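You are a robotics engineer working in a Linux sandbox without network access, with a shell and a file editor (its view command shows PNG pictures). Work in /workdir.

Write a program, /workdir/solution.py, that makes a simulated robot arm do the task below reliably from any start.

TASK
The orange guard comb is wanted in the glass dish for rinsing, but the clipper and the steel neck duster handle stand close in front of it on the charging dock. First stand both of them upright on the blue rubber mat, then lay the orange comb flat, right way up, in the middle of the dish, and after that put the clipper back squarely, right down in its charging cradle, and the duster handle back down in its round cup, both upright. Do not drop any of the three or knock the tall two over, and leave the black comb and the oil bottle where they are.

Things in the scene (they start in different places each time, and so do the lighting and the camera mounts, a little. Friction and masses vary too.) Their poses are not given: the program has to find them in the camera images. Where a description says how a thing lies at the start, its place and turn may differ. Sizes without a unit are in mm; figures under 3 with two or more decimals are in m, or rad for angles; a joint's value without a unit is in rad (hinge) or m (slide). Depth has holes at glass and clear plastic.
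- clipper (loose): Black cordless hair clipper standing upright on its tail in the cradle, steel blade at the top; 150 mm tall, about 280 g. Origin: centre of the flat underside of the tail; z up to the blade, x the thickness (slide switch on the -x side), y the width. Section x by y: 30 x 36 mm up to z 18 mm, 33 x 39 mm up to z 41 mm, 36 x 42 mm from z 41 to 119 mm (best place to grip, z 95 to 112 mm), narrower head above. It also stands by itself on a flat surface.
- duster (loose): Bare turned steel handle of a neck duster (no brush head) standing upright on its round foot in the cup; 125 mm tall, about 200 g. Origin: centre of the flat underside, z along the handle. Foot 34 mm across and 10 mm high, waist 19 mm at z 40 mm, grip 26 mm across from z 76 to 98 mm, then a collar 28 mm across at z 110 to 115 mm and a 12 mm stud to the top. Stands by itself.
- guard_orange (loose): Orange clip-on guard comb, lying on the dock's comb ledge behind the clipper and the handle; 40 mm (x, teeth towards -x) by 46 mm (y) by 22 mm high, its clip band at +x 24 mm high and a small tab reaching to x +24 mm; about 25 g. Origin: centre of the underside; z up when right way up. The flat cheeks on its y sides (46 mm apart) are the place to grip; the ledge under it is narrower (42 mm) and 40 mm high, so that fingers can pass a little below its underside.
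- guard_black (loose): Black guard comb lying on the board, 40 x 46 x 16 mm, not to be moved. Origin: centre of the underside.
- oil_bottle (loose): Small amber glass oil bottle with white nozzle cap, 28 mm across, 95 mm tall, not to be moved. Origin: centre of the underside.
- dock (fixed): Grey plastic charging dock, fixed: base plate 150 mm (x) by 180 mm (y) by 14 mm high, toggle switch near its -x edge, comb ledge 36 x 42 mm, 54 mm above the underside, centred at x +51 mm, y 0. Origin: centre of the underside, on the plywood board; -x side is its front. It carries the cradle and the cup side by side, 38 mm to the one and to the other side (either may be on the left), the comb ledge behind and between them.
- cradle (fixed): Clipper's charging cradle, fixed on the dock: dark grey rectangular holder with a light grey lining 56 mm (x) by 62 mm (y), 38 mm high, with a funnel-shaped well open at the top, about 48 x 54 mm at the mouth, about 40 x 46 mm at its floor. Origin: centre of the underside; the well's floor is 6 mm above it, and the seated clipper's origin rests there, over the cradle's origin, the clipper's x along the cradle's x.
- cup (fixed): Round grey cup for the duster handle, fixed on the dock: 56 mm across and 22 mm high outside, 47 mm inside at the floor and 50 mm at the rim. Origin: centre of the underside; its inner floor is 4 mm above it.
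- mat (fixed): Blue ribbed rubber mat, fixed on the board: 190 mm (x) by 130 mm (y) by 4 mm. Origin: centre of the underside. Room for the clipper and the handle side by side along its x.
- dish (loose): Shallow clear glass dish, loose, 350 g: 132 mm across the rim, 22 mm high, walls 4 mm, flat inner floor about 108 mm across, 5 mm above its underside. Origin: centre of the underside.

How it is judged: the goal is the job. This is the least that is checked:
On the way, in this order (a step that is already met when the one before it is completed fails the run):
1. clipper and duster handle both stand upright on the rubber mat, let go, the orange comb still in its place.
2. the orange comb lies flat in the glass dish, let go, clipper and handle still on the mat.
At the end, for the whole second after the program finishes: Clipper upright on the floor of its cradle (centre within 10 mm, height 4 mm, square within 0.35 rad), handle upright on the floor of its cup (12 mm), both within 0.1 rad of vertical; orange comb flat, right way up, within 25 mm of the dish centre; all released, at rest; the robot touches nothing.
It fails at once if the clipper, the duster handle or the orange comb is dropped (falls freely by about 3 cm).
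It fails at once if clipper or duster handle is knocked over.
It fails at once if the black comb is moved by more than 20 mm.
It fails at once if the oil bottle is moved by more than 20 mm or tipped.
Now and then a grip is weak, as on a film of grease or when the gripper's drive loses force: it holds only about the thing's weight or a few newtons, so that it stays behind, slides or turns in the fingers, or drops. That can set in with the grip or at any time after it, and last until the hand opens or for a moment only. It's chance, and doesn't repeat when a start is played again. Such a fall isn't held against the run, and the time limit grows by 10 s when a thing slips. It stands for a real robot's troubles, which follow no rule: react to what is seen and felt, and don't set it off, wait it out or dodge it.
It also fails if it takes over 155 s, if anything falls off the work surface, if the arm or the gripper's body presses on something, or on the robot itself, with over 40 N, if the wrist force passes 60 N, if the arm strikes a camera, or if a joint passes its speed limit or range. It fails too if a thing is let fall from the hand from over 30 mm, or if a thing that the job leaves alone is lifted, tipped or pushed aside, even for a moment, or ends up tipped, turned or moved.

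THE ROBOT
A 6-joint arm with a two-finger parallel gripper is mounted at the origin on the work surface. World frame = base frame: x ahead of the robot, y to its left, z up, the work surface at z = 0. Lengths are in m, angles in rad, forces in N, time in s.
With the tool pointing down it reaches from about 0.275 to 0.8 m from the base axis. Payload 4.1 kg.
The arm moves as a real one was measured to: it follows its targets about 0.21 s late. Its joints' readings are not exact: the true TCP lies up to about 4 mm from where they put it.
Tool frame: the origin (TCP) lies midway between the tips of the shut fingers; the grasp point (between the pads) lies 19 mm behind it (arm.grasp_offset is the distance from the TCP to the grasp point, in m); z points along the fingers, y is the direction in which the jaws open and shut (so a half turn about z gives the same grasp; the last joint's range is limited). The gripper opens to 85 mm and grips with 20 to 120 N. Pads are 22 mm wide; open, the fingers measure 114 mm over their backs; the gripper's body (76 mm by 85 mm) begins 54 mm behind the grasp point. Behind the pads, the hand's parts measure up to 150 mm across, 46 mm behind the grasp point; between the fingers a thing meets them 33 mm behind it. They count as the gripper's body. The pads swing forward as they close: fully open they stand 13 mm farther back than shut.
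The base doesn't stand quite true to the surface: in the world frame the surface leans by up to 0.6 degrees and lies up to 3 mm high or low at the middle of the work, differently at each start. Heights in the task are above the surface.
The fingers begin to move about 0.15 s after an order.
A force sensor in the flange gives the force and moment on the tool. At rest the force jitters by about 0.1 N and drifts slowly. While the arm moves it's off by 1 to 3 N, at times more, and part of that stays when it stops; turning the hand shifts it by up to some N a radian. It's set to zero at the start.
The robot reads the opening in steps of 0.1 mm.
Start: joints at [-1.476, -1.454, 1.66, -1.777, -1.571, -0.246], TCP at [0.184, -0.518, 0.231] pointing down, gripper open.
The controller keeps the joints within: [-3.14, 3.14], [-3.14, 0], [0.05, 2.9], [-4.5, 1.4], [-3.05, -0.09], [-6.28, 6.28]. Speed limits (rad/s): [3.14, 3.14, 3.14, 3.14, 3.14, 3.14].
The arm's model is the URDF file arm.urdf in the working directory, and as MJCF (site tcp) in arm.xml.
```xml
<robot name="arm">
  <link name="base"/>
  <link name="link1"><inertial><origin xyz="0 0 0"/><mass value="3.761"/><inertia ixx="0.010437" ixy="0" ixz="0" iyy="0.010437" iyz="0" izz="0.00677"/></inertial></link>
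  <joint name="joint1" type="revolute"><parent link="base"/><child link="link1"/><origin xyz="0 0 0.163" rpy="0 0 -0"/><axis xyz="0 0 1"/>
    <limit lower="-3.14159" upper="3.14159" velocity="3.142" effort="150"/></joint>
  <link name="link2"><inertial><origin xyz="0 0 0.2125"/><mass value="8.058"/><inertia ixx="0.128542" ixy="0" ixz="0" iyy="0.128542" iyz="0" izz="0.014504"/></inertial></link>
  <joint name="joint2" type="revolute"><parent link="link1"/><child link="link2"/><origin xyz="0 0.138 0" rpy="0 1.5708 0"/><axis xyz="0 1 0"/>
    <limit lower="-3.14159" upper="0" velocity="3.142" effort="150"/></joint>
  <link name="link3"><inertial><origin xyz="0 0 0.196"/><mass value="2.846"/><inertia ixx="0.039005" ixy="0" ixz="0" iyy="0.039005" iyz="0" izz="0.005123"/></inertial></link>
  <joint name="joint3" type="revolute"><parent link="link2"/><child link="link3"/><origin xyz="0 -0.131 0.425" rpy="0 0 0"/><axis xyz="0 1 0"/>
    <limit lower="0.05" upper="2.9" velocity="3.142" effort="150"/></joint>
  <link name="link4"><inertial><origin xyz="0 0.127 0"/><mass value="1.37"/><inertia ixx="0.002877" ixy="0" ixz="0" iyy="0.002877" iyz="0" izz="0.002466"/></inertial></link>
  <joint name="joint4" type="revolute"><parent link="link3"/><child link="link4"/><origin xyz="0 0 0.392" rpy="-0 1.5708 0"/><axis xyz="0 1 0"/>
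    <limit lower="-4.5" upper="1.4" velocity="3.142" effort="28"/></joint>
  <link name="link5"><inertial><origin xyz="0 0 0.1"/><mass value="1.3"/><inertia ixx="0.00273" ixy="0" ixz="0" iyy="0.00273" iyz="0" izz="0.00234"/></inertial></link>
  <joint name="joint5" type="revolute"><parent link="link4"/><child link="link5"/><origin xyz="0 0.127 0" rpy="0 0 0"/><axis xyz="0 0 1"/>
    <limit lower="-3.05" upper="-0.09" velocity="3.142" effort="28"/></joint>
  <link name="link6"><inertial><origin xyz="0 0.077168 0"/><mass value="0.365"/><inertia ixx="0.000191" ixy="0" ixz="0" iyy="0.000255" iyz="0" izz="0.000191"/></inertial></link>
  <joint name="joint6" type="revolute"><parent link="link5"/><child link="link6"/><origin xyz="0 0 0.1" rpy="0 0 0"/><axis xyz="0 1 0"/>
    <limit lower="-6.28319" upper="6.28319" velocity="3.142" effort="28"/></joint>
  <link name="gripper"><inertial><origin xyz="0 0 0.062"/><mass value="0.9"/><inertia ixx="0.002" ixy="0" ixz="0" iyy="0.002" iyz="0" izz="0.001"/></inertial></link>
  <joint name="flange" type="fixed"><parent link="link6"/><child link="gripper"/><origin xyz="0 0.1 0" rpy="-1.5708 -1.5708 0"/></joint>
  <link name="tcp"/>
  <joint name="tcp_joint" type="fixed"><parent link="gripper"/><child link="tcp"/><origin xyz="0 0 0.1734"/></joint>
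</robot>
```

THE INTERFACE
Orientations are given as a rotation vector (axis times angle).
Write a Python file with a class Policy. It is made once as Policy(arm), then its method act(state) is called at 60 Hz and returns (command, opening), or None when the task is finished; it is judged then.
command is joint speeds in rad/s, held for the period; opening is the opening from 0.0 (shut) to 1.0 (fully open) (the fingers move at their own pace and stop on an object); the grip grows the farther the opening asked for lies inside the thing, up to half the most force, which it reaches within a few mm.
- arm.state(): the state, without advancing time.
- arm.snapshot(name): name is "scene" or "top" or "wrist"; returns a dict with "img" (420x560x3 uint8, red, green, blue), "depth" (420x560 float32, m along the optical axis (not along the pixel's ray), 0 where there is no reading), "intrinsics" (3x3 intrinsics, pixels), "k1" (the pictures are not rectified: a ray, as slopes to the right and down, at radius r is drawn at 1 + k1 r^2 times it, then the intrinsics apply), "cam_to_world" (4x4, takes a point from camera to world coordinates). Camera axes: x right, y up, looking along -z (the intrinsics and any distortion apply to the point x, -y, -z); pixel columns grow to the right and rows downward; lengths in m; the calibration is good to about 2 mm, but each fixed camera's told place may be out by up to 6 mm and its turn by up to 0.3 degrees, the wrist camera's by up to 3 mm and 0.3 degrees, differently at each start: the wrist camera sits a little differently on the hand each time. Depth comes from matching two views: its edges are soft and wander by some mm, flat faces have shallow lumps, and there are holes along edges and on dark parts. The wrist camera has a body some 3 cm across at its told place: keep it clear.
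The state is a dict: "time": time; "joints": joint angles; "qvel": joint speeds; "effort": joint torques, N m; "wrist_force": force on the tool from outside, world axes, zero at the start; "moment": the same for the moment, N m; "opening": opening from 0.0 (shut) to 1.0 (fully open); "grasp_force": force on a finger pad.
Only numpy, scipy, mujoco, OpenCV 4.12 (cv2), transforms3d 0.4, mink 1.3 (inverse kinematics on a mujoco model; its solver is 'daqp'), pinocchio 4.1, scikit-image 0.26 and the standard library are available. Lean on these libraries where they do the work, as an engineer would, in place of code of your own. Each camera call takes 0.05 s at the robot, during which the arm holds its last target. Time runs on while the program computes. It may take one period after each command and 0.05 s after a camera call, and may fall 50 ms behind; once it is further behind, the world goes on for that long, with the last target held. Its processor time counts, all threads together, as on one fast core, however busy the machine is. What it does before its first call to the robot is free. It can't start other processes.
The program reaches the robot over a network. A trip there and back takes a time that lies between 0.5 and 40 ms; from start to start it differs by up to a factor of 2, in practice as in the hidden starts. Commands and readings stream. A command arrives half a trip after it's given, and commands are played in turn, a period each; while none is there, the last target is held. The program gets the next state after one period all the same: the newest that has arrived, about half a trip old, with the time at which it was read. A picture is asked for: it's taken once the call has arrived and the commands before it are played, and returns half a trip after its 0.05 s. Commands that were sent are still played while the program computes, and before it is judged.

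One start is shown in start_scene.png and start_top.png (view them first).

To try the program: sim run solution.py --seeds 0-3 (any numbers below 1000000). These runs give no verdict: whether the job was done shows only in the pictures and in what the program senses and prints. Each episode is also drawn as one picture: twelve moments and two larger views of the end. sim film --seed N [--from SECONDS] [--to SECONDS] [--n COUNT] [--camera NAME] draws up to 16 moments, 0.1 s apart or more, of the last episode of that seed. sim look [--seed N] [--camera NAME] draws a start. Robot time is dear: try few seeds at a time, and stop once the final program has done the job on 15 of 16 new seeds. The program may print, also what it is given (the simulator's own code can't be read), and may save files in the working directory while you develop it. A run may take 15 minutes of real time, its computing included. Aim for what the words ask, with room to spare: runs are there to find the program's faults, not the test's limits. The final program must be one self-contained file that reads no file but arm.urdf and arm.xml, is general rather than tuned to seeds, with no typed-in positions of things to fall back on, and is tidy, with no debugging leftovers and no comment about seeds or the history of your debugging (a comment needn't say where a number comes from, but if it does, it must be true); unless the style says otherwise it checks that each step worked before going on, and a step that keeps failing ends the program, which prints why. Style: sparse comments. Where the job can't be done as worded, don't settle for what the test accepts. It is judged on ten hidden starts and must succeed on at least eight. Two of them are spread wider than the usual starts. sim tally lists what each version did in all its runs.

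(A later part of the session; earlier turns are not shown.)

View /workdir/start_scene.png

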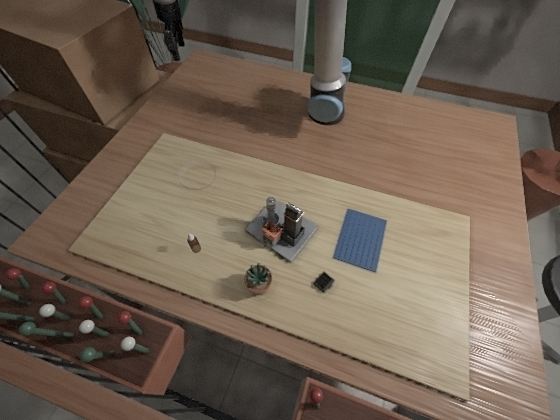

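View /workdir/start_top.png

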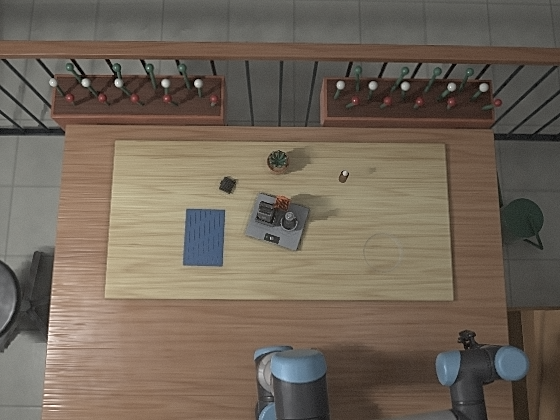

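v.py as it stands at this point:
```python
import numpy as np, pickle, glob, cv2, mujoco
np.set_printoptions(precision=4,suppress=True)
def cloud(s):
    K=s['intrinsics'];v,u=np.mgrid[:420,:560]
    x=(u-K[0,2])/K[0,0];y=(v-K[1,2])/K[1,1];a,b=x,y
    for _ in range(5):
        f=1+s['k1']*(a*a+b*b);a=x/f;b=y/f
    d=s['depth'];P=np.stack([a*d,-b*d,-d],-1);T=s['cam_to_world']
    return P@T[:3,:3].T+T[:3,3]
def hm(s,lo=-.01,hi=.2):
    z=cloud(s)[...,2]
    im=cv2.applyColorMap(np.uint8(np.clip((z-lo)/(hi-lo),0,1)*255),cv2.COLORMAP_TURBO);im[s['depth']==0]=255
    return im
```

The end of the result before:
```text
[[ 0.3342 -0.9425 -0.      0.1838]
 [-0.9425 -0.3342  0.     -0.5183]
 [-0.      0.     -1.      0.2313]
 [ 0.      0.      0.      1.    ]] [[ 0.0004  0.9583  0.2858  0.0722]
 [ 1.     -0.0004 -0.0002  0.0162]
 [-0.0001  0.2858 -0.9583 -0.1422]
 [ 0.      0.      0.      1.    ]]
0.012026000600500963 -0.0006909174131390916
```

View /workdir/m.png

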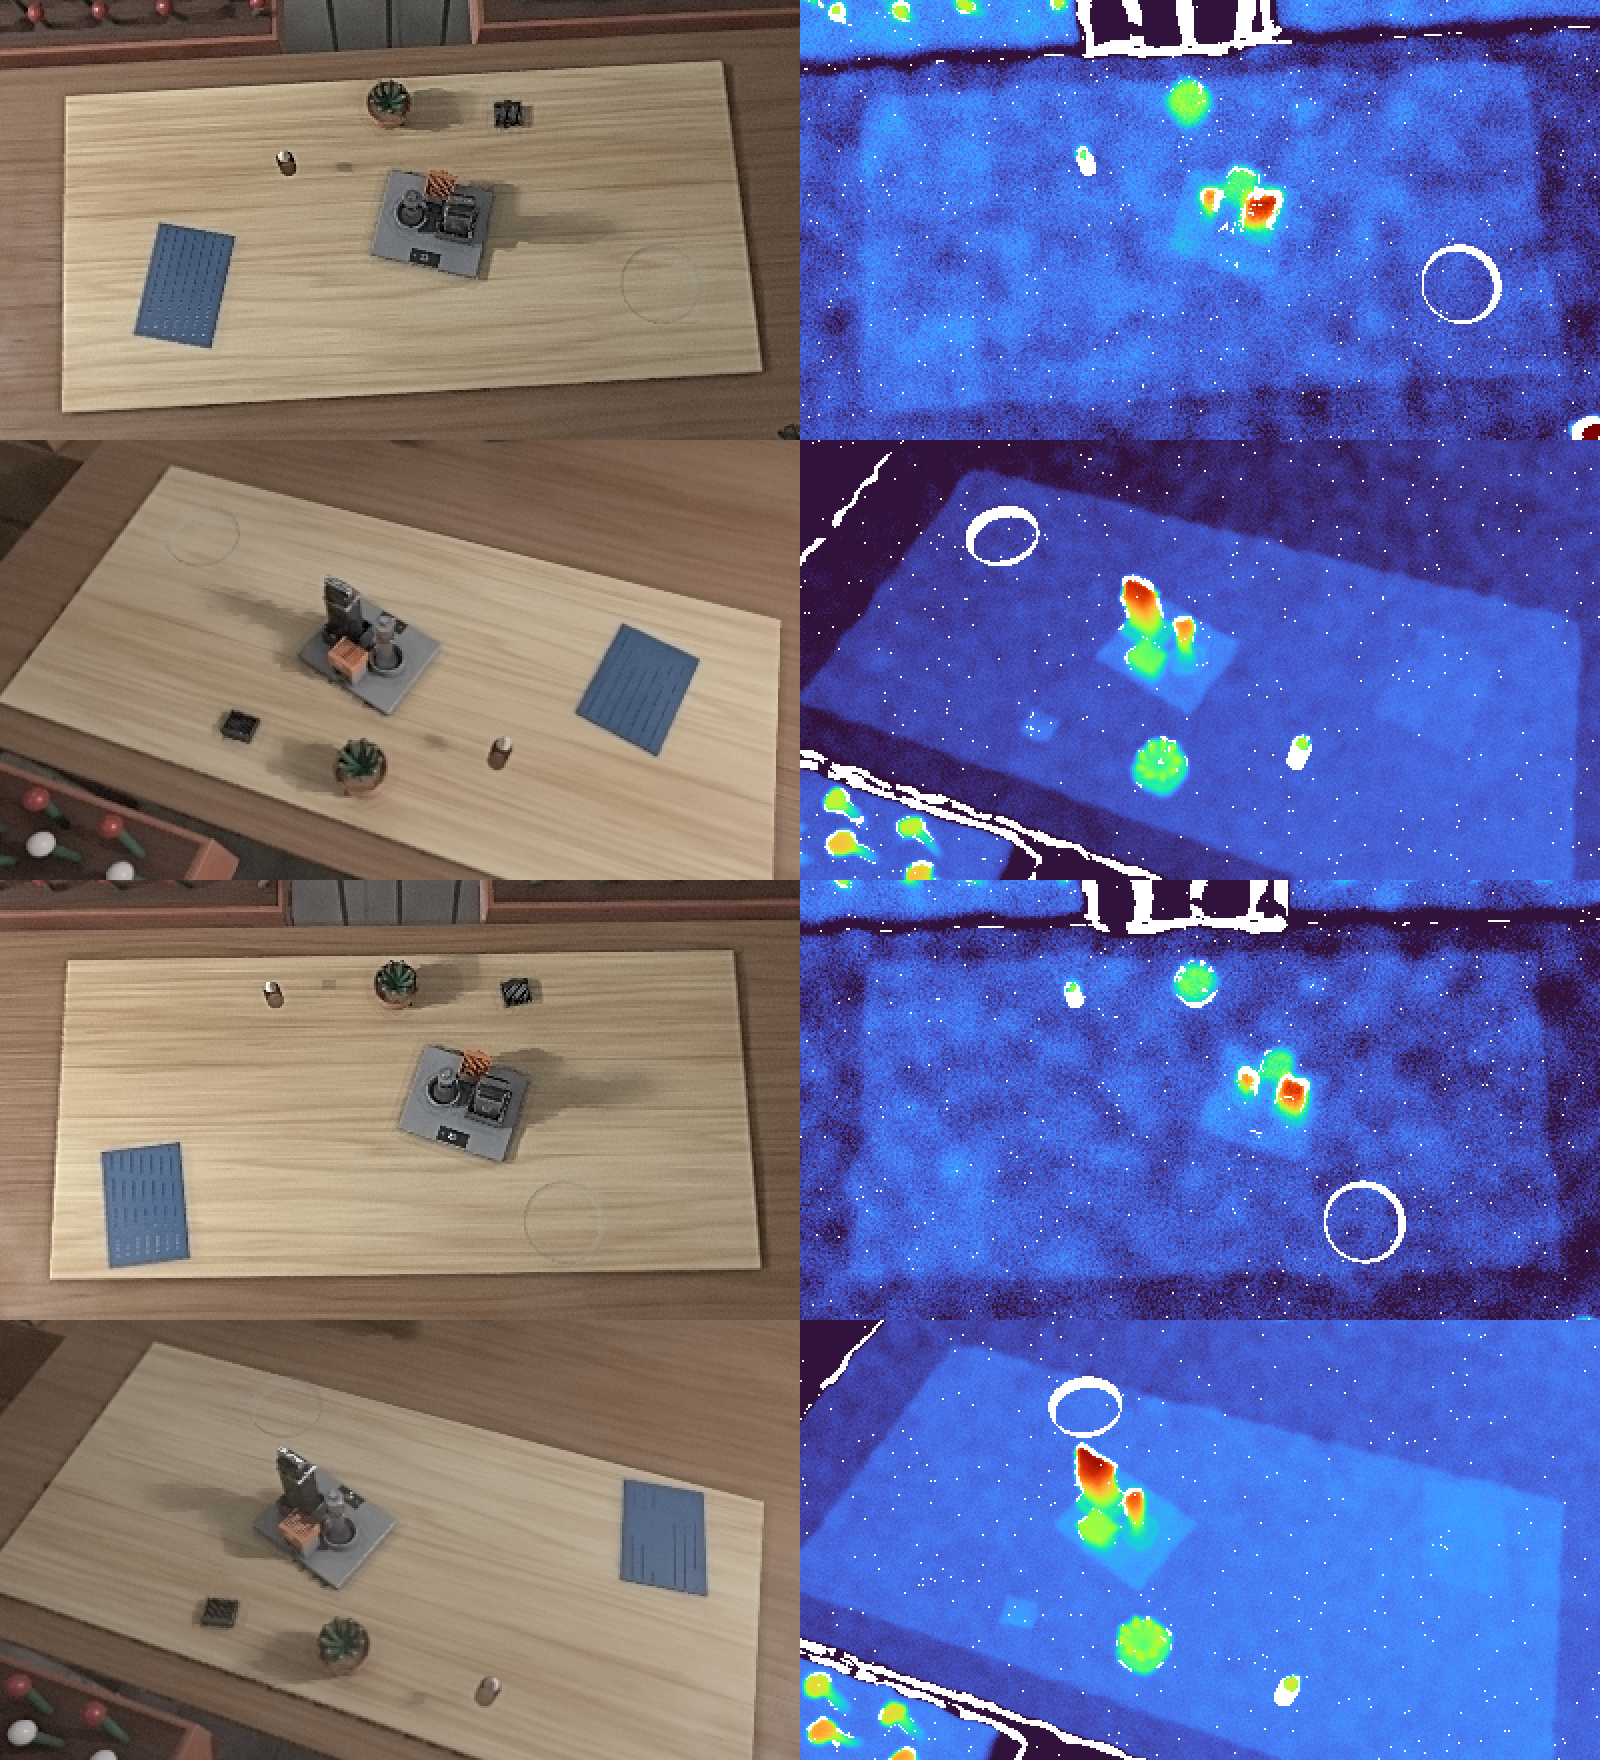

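```bash
cd /workdir; cat > core.py <<'E'
import cv2
import mink
import mujoco
import numpy as np
from scipy import ndimage
from scipy.optimize import least_squares
from scipy.spatial.transform import Rotation
cv2.setNumThreads(1)
DT = 1 / 60
def down(yaw):
    c, s = np.cos(yaw), np.sin(yaw)
    return np.array([[c, s, 0], [s, -c, 0], [0, 0, -1.0]])
def cloud(s):
    K=s['intrinsics'];v,u=np.mgrid[:420,:560]
    x=(u-K[0,2])/K[0,0];y=(v-K[1,2])/K[1,1];a,b=x,y
    for _ in range(5):
        f=1+s['k1']*(a*a+b*b);a=x/f;b=y/f
    d=s['depth'];P=np.stack([a*d,-b*d,-d],-1);T=s['cam_to_world']
    return P@T[:3,:3].T+T[:3,3]
class Base:
    def __init__(s,arm):
        s.arm=arm;s.model=mujoco.MjModel.from_xml_path('arm.xml');s.cfg=mink.Configuration(s.model);s.meas=mink.Configuration(s.model)
        s.task=mink.FrameTask('tcp','site',1.0,0.3);s.gen=None;s.open=1.0;s.log=[]
    def fk(s,q):
        s.meas.update(q);T=s.meas.get_transform_frame_to_world('tcp','site').as_matrix();return T[:3,3],T[:3,:3]
    def act(s,st):
        s.st=st
        if s.gen is None:
            s.q=st['joints'].copy();s.cfg.update(s.q);s.p,s.R=s.fk(s.q);s.gen=s.run()
        s.log.append(np.r_[st['time'],s.p,s.fk(st['joints'])[0],st['wrist_force'],st['moment'],st['opening'],st['grasp_force'],s.open])
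        v=next(s.gen,None)
        return None if v is None else (v,s.open)
    def step(s,p,R):
        s.task.set_target(mink.SE3.from_rotation_and_translation(mink.SO3.from_matrix(R),p))
        for _ in range(2): s.cfg.integrate_inplace(mink.solve_ik(s.cfg,[s.task],1.0,'daqp',1e-8),1.0)
        v=(s.cfg.q-s.q)/DT;s.q=s.cfg.q.copy();s.p=np.array(p);s.R=R
        return v
    def move(s,p,R,T):
        p0,R0=s.p,s.R;w=Rotation.from_matrix(R@R0.T).as_rotvec();n=int(T/DT)
        for i in range(1,n+1):
            t=i/n;u=t**3*(10-15*t+6*t*t)
            yield s.step(p0+u*(np.array(p)-p0),Rotation.from_rotvec(w*u).as_matrix()@R0)
    def wait(s,T):
        for _ in range(int(T/DT)): yield np.zeros(6)
E
cat core.py > p1.py; cat >> p1.py <<'E'
import pickle,time
class Policy(Base):
    def run(s):
        d={n:s.arm.snapshot(n) for n in('top','scene')}
        P=cloud(d['scene']);m=(P[...,2]>.14)&(P[...,0]>.3)&(P[...,0]<.75)&(abs(P[...,1])<.3)&(d['scene']['depth']>0)
        c=np.median(P[m],0);print(c)
        def snap(n):
            yield from s.wait(.5)
            d[n]=s.arm.snapshot('wrist');d[n]['st']=s.st
        yield from s.move([c[0],c[1],.33],down(0),2.5);yield from snap('a')
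        yield from s.move([c[0],c[1],.23],down(0),1);yield from snap('b')
        yield from s.move([c[0],c[1],.23],down(np.pi/2),1.5);yield from snap('c')
        yield from s.move([c[0],c[1],.23],down(3.14),1.5);yield from snap('d')
        yield from s.move([c[0]-.06,c[1],.21],down(3.14),1);yield from snap('e')
        s.open=0;yield from s.wait(1);yield from snap('f')
        d['log']=np.array(s.log)
        pickle.dump(d,open(f'd/w_{time.time():.3f}.pk','wb'))
E
sim run p1.py --seeds 0-1
python -c "
from v import *
f=sorted(glob.glob('d/w_*'))[0]
d=pickle.load(open(f,'rb'))
r=[np.hstack([d[n]['img'][...,::-1],hm(d[n])]) for n in 'abcdef']
cv2.imwrite('m.png',np.hstack([np.vstack(r[:3]),np.vstack(r[3:])]))
"
```

View /workdir/m.png

```text
seed 0: ran (13.32 s)
  peaks (forces smoothed over 0.04 s; joint_speed as a share of its limit): {'wrist_N': 0.68, 'joint_speed': 0.59}
  printed:
    [ 0.62882753 -0.12652946  0.16522195]
seed 1: ran (13.32 s)
  peaks (forces smoothed over 0.04 s; joint_speed as a share of its limit): {'wrist_N': 0.79, 'joint_speed': 0.59}
  printed:
    [0.51867236 0.08695477 0.16141595]
seed 0 drawn, picture: /workdir/pics/film_5_0.png
seed 1 drawn, picture: /workdir/pics/film_5_1.png
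2 run
```

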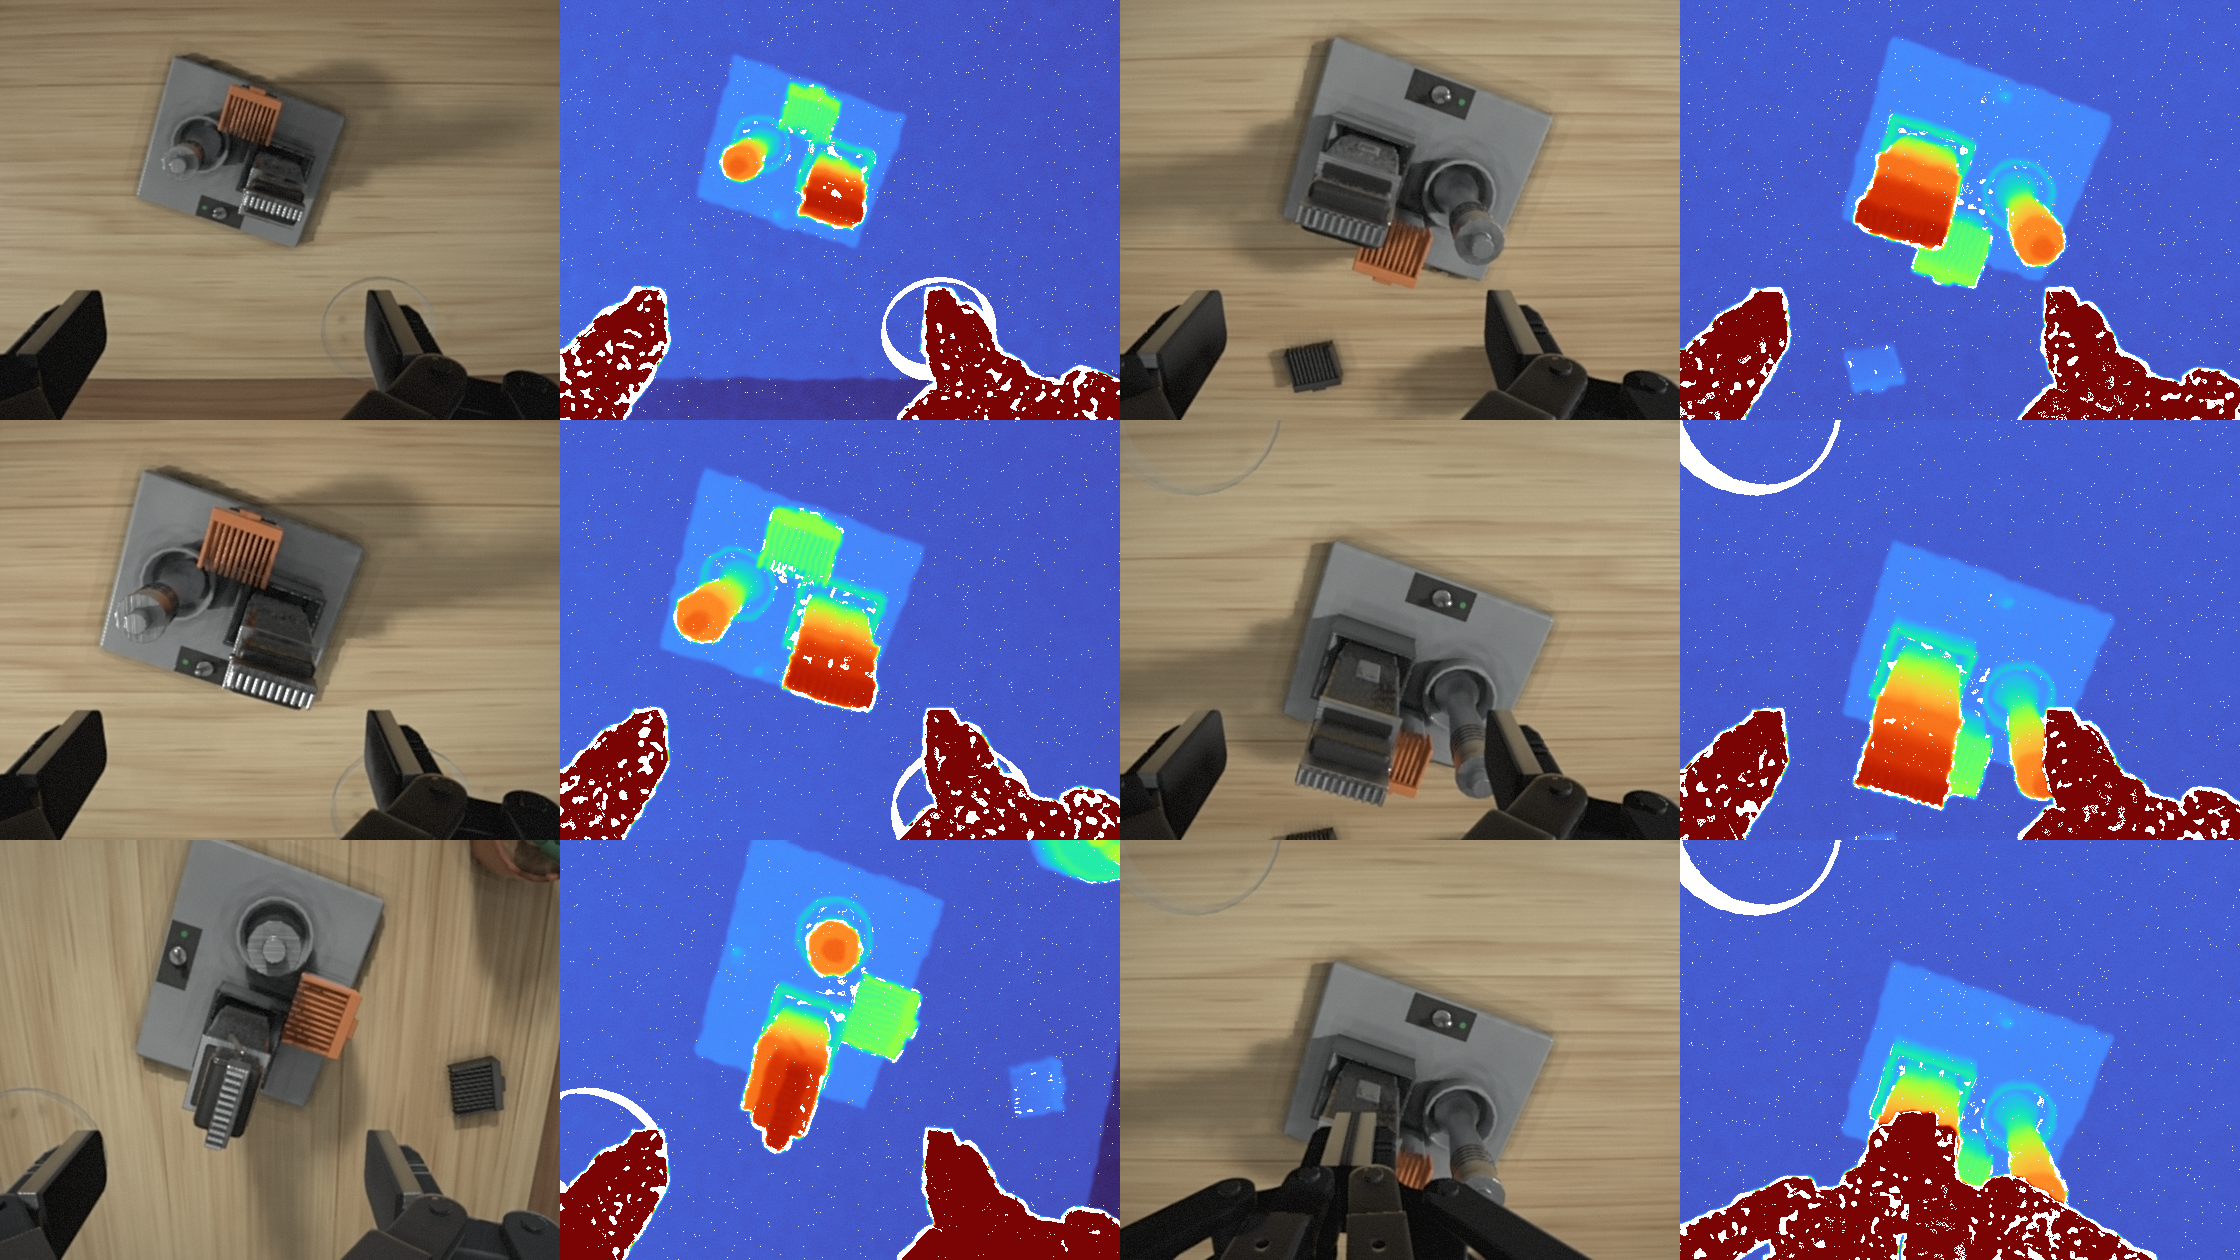

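```bash
cd /workdir; cat > a1.py <<'E'
from v import *
rows=[]
for f in sorted(glob.glob('d/w_*')):
    d=pickle.load(open(f,'rb'))
    ims=[np.full((700,700,3),255,np.uint8) for _ in range(3)]
    ref=None
    for n,col in zip('abcde',[(0,0,0),(0,0,255),(0,160,0),(255,0,0),(255,0,255)]):
        P=cloud(d[n]);ok=d[n]['depth']>0.0
        im=d[n]['img'].astype(int)
        zb=np.median(P[ok][:,2])
        m=ok&(abs(P[...,2]-zb-.014)<.003)&(abs(im[...,0]-im[...,2])<15)
        k,l,st,_=cv2.connectedComponentsWithStats(cv2.morphologyEx(np.uint8(m),cv2.MORPH_OPEN,np.ones((3,3))));
        m=np.isin(l,[i for i in range(1,k) if st[i,4]>1000])
        r=cv2.minAreaRect(np.float32(P[m][:,:2]*1000));print(n,zb,np.round(r[0],1),np.round(r[1],1),round(r[2],2))
        if ref is None:
            a=np.radians((r[2]+45)%90-45);ref=(np.r_[np.array(r[0])/1000,zb],np.array([[np.cos(a),-np.sin(a),0],[np.sin(a),np.cos(a),0],[0,0,1]]))
        if n=='a':continue
        Q=(P[ok]-ref[0])@ref[1];Q=Q[(abs(Q[:,:2])<.095).all(1)&(Q[:,2]<.18)&(Q[:,2]>0.005)]
        for I,(q,i,j,o) in zip(ims,[(Q[(Q[:,2]>.105)&(Q[:,2]<.135)|(Q[:,2]>.03)&(Q[:,2]<.036)|(abs(Q[:,2]-.074)<.004)],0,1,350),(Q[abs(Q[:,1]+.038)<.006],0,2,690),(Q[abs(Q[:,1]-.038)<.006],0,2,690)]):
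            I[np.int32(o-q[:,j]*3500),np.int32(350+q[:,i]*3500)]=col
    for I in ims:
        I[:,::35]=np.minimum(I[:,::35],220);I[690::-35]=np.minimum(I[690::-35],220)
    rows.append(np.hstack(ims))
    L=d['log'];print(L[::25,[0,1,4,2,5,3,6,7,8,9,10,11,12,13,14]])
cv2.imwrite('m.png',np.vstack(rows))
E
python a1.py
```

View /workdir/m.png

```text
a 0.012490466586769777 [ 621.8 -100.4] [178.4 148.7] 70.7
b 0.012890248431476514 [ 622.7 -100.8] [177.8 148.8] 70.66
c 0.01294488032313676 [ 624.7 -102.1] [179.7 147.3] 70.88
d 0.01242031845148911 [ 627.  -100.3] [178.8 148.7] 70.57
e 0.012520229538140415 [625.6 -99.6] [178.1 147.9] 70.83
[[  0.       0.1838   0.1838  -0.5183  -0.5183   0.2313   0.2313   0.
    0.       0.      -0.      -0.0004   0.0003   0.9998   0.    ]
 [  0.5333   0.1996   0.1874  -0.5044  -0.5152   0.2348   0.232   -0.9023
    0.2839  -1.1276  -0.0396   0.0547  -0.002    0.9998   0.    ]
 [  0.95     0.2772   0.2324  -0.4361  -0.4764   0.252    0.242   -2.7114
   -1.6966  -1.0995  -0.055    0.1201   0.0065   0.9998   0.    ]
 [  1.3667   0.4063   0.3397  -0.3224  -0.3841   0.2806   0.2656  -4.5083
    2.7476  -1.3408  -0.0273   0.1766   0.0083   0.9998   0.    ]
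 [  1.7833   0.5354   0.4736  -0.2088  -0.267    0.3093   0.2956  -9.6463
   -0.3144  -0.9729  -0.0359   0.2102   0.0417   0.9998   0.    ]
 [  2.2      0.613    0.5797  -0.1404  -0.1717   0.3265   0.3193 -10.0003
   -3.4029   0.1603  -0.0585   0.2483   0.0638   0.9998   0.    ]
 [  2.6167   0.6288   0.6242  -0.1265  -0.1308   0.33     0.329   -9.0168
   -3.981   -0.3015  -0.1169   0.279    0.0728   0.9998   0.    ]
 [  3.0333   0.6288   0.6287  -0.1265  -0.1266   0.33     0.33    -9.2414
   -4.5706  -0.4286  -0.1519   0.3257   0.0767   0.9998   0.    ]
 [  3.5167   0.6288   0.6289  -0.1265  -0.1266   0.309    0.3263  -9.2465
   -3.7664   0.1088  -0.1429   0.3249   0.0746   0.9998   0.    ]
 [  3.9333   0.6288   0.6293  -0.1265  -0.1267   0.2404   0.2728 -10.1053
   -3.5472  -1.239   -0.1394   0.3285   0.0811   0.9998   0.    ]
 [  4.35     0.6288   0.6289  -0.1265  -0.1265   0.23     0.2325  -9.3522
   -4.6339  -0.4598  -0.1556   0.3284   0.079    0.9998   0.    ]
 [  4.8333   0.6288   0.6288  -0.1265  -0.1265   0.23     0.23    -9.4525
   -4.2948   0.2135  -0.1548   0.3231   0.0742   0.9998   0.    ]
 [  5.25     0.6288   0.6288  -0.1265  -0.1265   0.23     0.23    -9.8547
   -6.5833   0.4494  -0.1803   0.3311   0.0844   0.9998   0.    ]
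 [  5.6667   0.6288   0.6288  -0.1265  -0.1265   0.23     0.23    -9.1925
   -9.9378   1.3304  -0.3526   0.3388   0.1277   0.9998   0.    ]
 [  6.0833   0.6288   0.6288  -0.1265  -0.1265   0.23     0.23    -7.3763
  -14.2179  -0.2737  -0.5181   0.2652   0.1614   0.9998   0.    ]
 [  6.5      0.6288   0.6288  -0.1265  -0.1265   0.23     0.23    -6.2649
  -15.8376   0.2604  -0.5541   0.2168   0.1644   0.9998   0.    ]
 [  6.9833   0.6288   0.6288  -0.1265  -0.1265   0.23     0.23    -6.2436
  -15.8508   0.3845  -0.5452   0.2174   0.1627   0.9998   0.    ]
 [  7.4      0.6288   0.6288  -0.1265  -0.1265   0.23     0.23    -4.7689
  -16.4825   1.2704  -0.578    0.162    0.1527   0.9998   0.    ]
 [  7.8167   0.6288   0.6288  -0.1265  -0.1265   0.23     0.23     1.5499
  -15.7529  -0.1001  -0.5951  -0.0355   0.1397   0.9998   0.    ]
 [  8.2333   0.6288   0.6288  -0.1265  -0.1265   0.23     0.23     5.2238
  -13.6699   1.0248  -0.4852  -0.1747   0.0989   0.9998   0.    ]
 [  8.65     0.6288   0.6288  -0.1265  -0.1265   0.23     0.23     5.9597
  -13.4029  -0.0907  -0.4447  -0.1923   0.0816   0.9998   0.    ]
 [  9.1333   0.6226   0.6282  -0.1265  -0.1266   0.2279   0.2298   6.1442
  -12.9364   0.4715  -0.4435  -0.2287   0.0879   0.9998   0.    ]
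 [  9.55     0.5814   0.603   -0.1265  -0.1266   0.2142   0.2214   6.4671
  -12.8909  -0.3171  -0.4464  -0.2102   0.0883   0.9998   0.    ]
 [  9.9667   0.5688   0.572   -0.1265  -0.1266   0.21     0.2111   4.8611
  -12.9688  -0.6816  -0.458   -0.1665   0.0884   0.9998   0.    ]
 [ 10.3833   0.5688   0.5689  -0.1265  -0.1265   0.21     0.21     5.976
  -12.9207   0.1483  -0.4453  -0.2104   0.0869   0.9998   0.    ]
 [ 10.8667   0.5688   0.5688  -0.1265  -0.1265   0.21     0.21     6.3684
  -12.8019   0.1109  -0.4475  -0.2067   0.0869   0.5887   0.    ]
 [ 11.2833   0.5688   0.5688  -0.1265  -0.1265   0.21     0.21     6.3569
  -13.0405  -0.0108  -0.4432  -0.2046   0.0989   0.       0.    ]
 [ 11.7      0.5688   0.5688  -0.1265  -0.1265   0.21     0.21     6.1579
  -12.9143  -0.2138  -0.4462  -0.2113   0.0875   0.       0.    ]]
a 0.00999107080803946 [482.3 118.5] [150.4 178.2] 17.74
b 0.010602218888929649 [482.4 118.9] [149.6 178.4] 18.04
c 0.010809955697606233 [482.5 115.4] [149.6 178.1] 18.31
d 0.010714304275695474 [486.  114.9] [150.1 178.5] 17.93
e 0.011350765244370564 [485.1 114.8] [147.3 177.6] 18.04
[[  0.       0.1838   0.1838  -0.5184  -0.5184   0.2313   0.2313   0.
    0.       0.       0.0048   0.0032   0.0018   0.9998   0.    ]
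 [  0.5333   0.1957   0.1865  -0.4969  -0.5134   0.2348   0.232   -1.3152
    0.5057   0.2395  -0.0526   0.0268   0.0014   0.9998   0.    ]
 [  0.95     0.2541   0.2208  -0.3913  -0.4531   0.252    0.2422   0.4828
   -0.2668  -0.2111  -0.0876   0.0521   0.0099   0.9998   0.    ]
 [  1.3667   0.3513   0.3034  -0.2157  -0.3094   0.2807   0.2661   2.8803
    2.4633   1.7494  -0.0308   0.0107   0.0399   0.9998   0.    ]
 [  1.7833   0.4484   0.4046  -0.0401  -0.1286   0.3093   0.2955   0.7274
    5.1447   1.0791   0.0481  -0.0272   0.0739   0.9998   0.    ]
 [  2.2      0.5068   0.4828   0.0655   0.0175   0.3265   0.3194   3.8723
    7.5478  -1.6147   0.1044  -0.0569   0.1003   0.9998   0.    ]
 [  2.6167   0.5187   0.5153   0.087    0.0803   0.33     0.329    2.8324
    6.9618   1.0995   0.0877  -0.0378   0.1123   0.9998   0.    ]
 [  3.0333   0.5187   0.5186   0.087    0.0868   0.33     0.33     2.1876
    6.7871   0.0639   0.0243  -0.0108   0.1151   0.9998   0.    ]
 [  3.5167   0.5187   0.5187   0.087    0.0869   0.309    0.3263   1.1178
    6.6336   0.6738   0.0239  -0.012    0.1217   0.9998   0.    ]
 [  3.9333   0.5187   0.5192   0.087    0.0869   0.2404   0.2728   0.4995
    6.768   -2.006    0.0293  -0.0196   0.1197   0.9998   0.    ]
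 [  4.35     0.5187   0.5187   0.087    0.0869   0.23     0.2325   1.8505
    6.8014   0.5108   0.0238  -0.0056   0.1197   0.9998   0.    ]
 [  4.8333   0.5187   0.5187   0.087    0.087    0.23     0.23     1.972
    6.5249   0.2877   0.0343  -0.0112   0.1158   0.9998   0.    ]
 [  5.25     0.5187   0.5187   0.087    0.087    0.23     0.23     1.6593
    7.695   -0.9857   0.0302  -0.0136   0.1238   0.9998   0.    ]
 [  5.6667   0.5187   0.5187   0.087    0.087    0.23     0.23    -0.0974
    9.046    0.0005   0.0435  -0.002    0.1525   0.9998   0.    ]
 [  6.0833   0.5187   0.5187   0.087    0.087    0.23     0.23    -3.0911
   10.0386   0.7971   0.0466   0.0244   0.1434   0.9998   0.    ]
 [  6.5      0.5187   0.5187   0.087    0.087    0.23     0.23    -5.0288
   10.217    0.1386   0.0484   0.0198   0.1366   0.9998   0.    ]
 [  6.9833   0.5187   0.5187   0.087    0.087    0.23     0.23    -5.1127
   10.4348  -0.021    0.05     0.0291   0.1245   0.9998   0.    ]
 [  7.4      0.5187   0.5187   0.087    0.087    0.23     0.23    -6.2807
    9.3083   0.2901   0.0491   0.0303   0.1193   0.9998   0.    ]
 [  7.8167   0.5187   0.5187   0.087    0.087    0.23     0.23   -10.2242
    7.4833   2.3984   0.0306   0.0461   0.0636   0.9998   0.    ]
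 [  8.2333   0.5187   0.5187   0.087    0.087    0.23     0.23    -9.4779
    4.4351  -0.5329   0.0155   0.0469   0.001    0.9998   0.    ]
 [  8.65     0.5187   0.5187   0.087    0.087    0.23     0.23    -9.2566
    3.2029   0.1212   0.009    0.0515  -0.0047   0.9998   0.    ]
 [  9.1333   0.5125   0.5181   0.087    0.0869   0.2279   0.2298  -9.1191
    3.1033   0.4135   0.0108   0.0345  -0.002    0.9998   0.    ]
 [  9.55     0.4713   0.4928   0.087    0.0869   0.2142   0.2214  -8.2721
    3.8491   0.4448   0.0105   0.0403  -0.0093   0.9998   0.    ]
 [  9.9667   0.4587   0.4618   0.087    0.087    0.21     0.2111  -9.3634
    2.8963  -0.6882   0.0091   0.0826  -0.0006   0.9998   0.    ]
 [ 10.3833   0.4587   0.4587   0.087    0.087    0.21     0.21    -8.4376
    2.875    0.1141   0.0073   0.0484  -0.0038   0.9998   0.    ]
 [ 10.8667   0.4587   0.4587   0.087    0.087    0.21     0.21    -8.8038
    2.9857  -0.1814   0.0077   0.0512  -0.0059   0.5887   0.    ]
 [ 11.2833   0.4587   0.4587   0.087    0.087    0.21     0.21    -8.3603
    2.788    0.231    0.013    0.0504  -0.0084   0.       0.    ]
 [ 11.7      0.4587   0.4587   0.087    0.087    0.21     0.21    -8.6241
    2.6945   0.2549   0.0068   0.0469  -0.0064   0.       0.    ]]
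```

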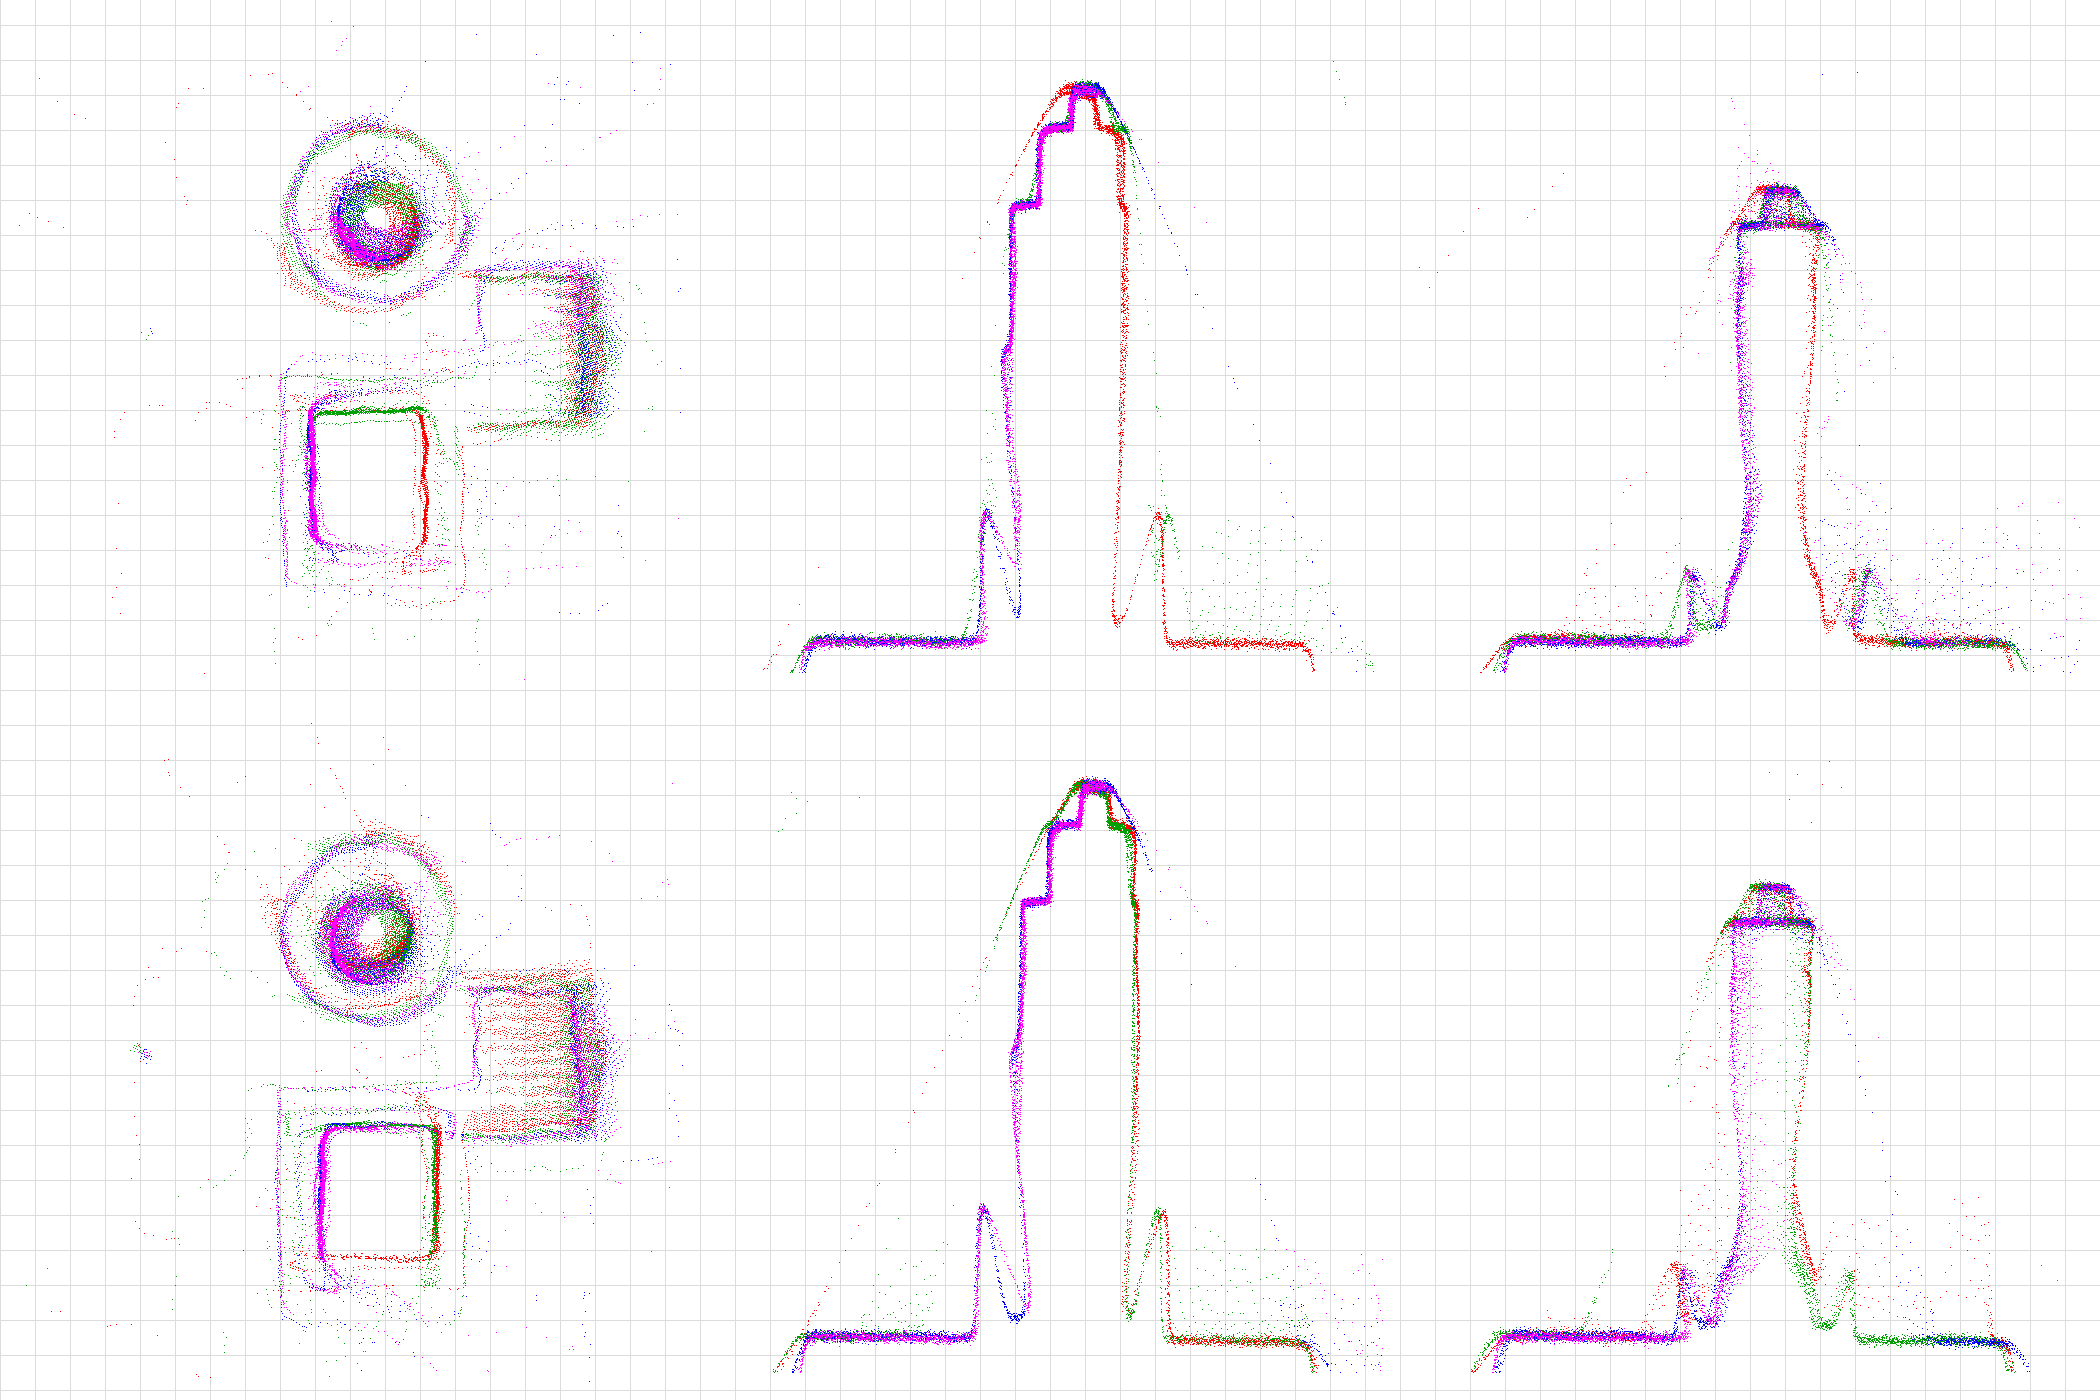

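```bash
cd /workdir; cat > a2.py <<'E'
from v import *
from scipy import ndimage
f=sorted(glob.glob('d/w_*'))[0]
d=pickle.load(open(f,'rb'))
C={'b':(622.7,-100.8),'c':(624.7,-102.1),'d':(627,-100.3),'e':(625.6,-99.6)}
a=np.radians(-19.3);R=np.array([[np.cos(a),-np.sin(a),0],[np.sin(a),np.cos(a),0],[0,0,1]])
ims=[np.full((900,500,3),255,np.uint8) for _ in range(4)]
for n,col in zip('bcde',[(0,0,255),(0,160,0),(255,0,0),(255,0,255)]):
    D=d[n]['depth'];P=cloud(d[n]);ok=D>0
    hi=cv2.dilate(D,np.ones((3,3)));lo=cv2.erode(np.where(ok,D,9),np.ones((3,3)))
    ok&=(hi-lo)<.008
    Q=(P[ok]*1000-np.r_[C[n],12.8])@R
    c=Q-[5,-38,20];c=c[(abs(c[:,:2])<30).all(1)&(c[:,2]<160)&(c[:,2]>0)]
    u=Q-[5,38,18];u=u[(np.hypot(u[:,0],u[:,1])<30)&(u[:,2]<160)&(u[:,2]>0)]
    g=Q-[51,0,54];g=g[(abs(g[:,:2])<[28,26]).all(1)&(g[:,2]<40)&(g[:,2]>-5)]
    for I,(x,z) in zip(ims,[(c[:,0],c[:,2]),(c[:,1],c[:,2]),(np.hypot(u[:,0],u[:,1]),u[:,2]),(np.r_[g[:,0],g[:,1]],np.r_[g[:,2],g[:,2]+60])]):
        I[np.int32(850-z*5),np.int32(250+x*5)]=col
for I in ims:
    I[:,::50]=np.minimum(I[:,::50],200);I[::50]=np.minimum(I[::50],200)
top=np.hstack([cv2.resize(d[n]['img'][y:y+200,x:x+200,::-1],(500,500),interpolation=cv2.INTER_CUBIC) for n,x,y in[('b',150,70),('c',140,120),('e',150,200),('c',220,90)]])
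cv2.imwrite('m.png',np.vstack([np.hstack(ims),top]))
E
python a2.py
```

View /workdir/m.png

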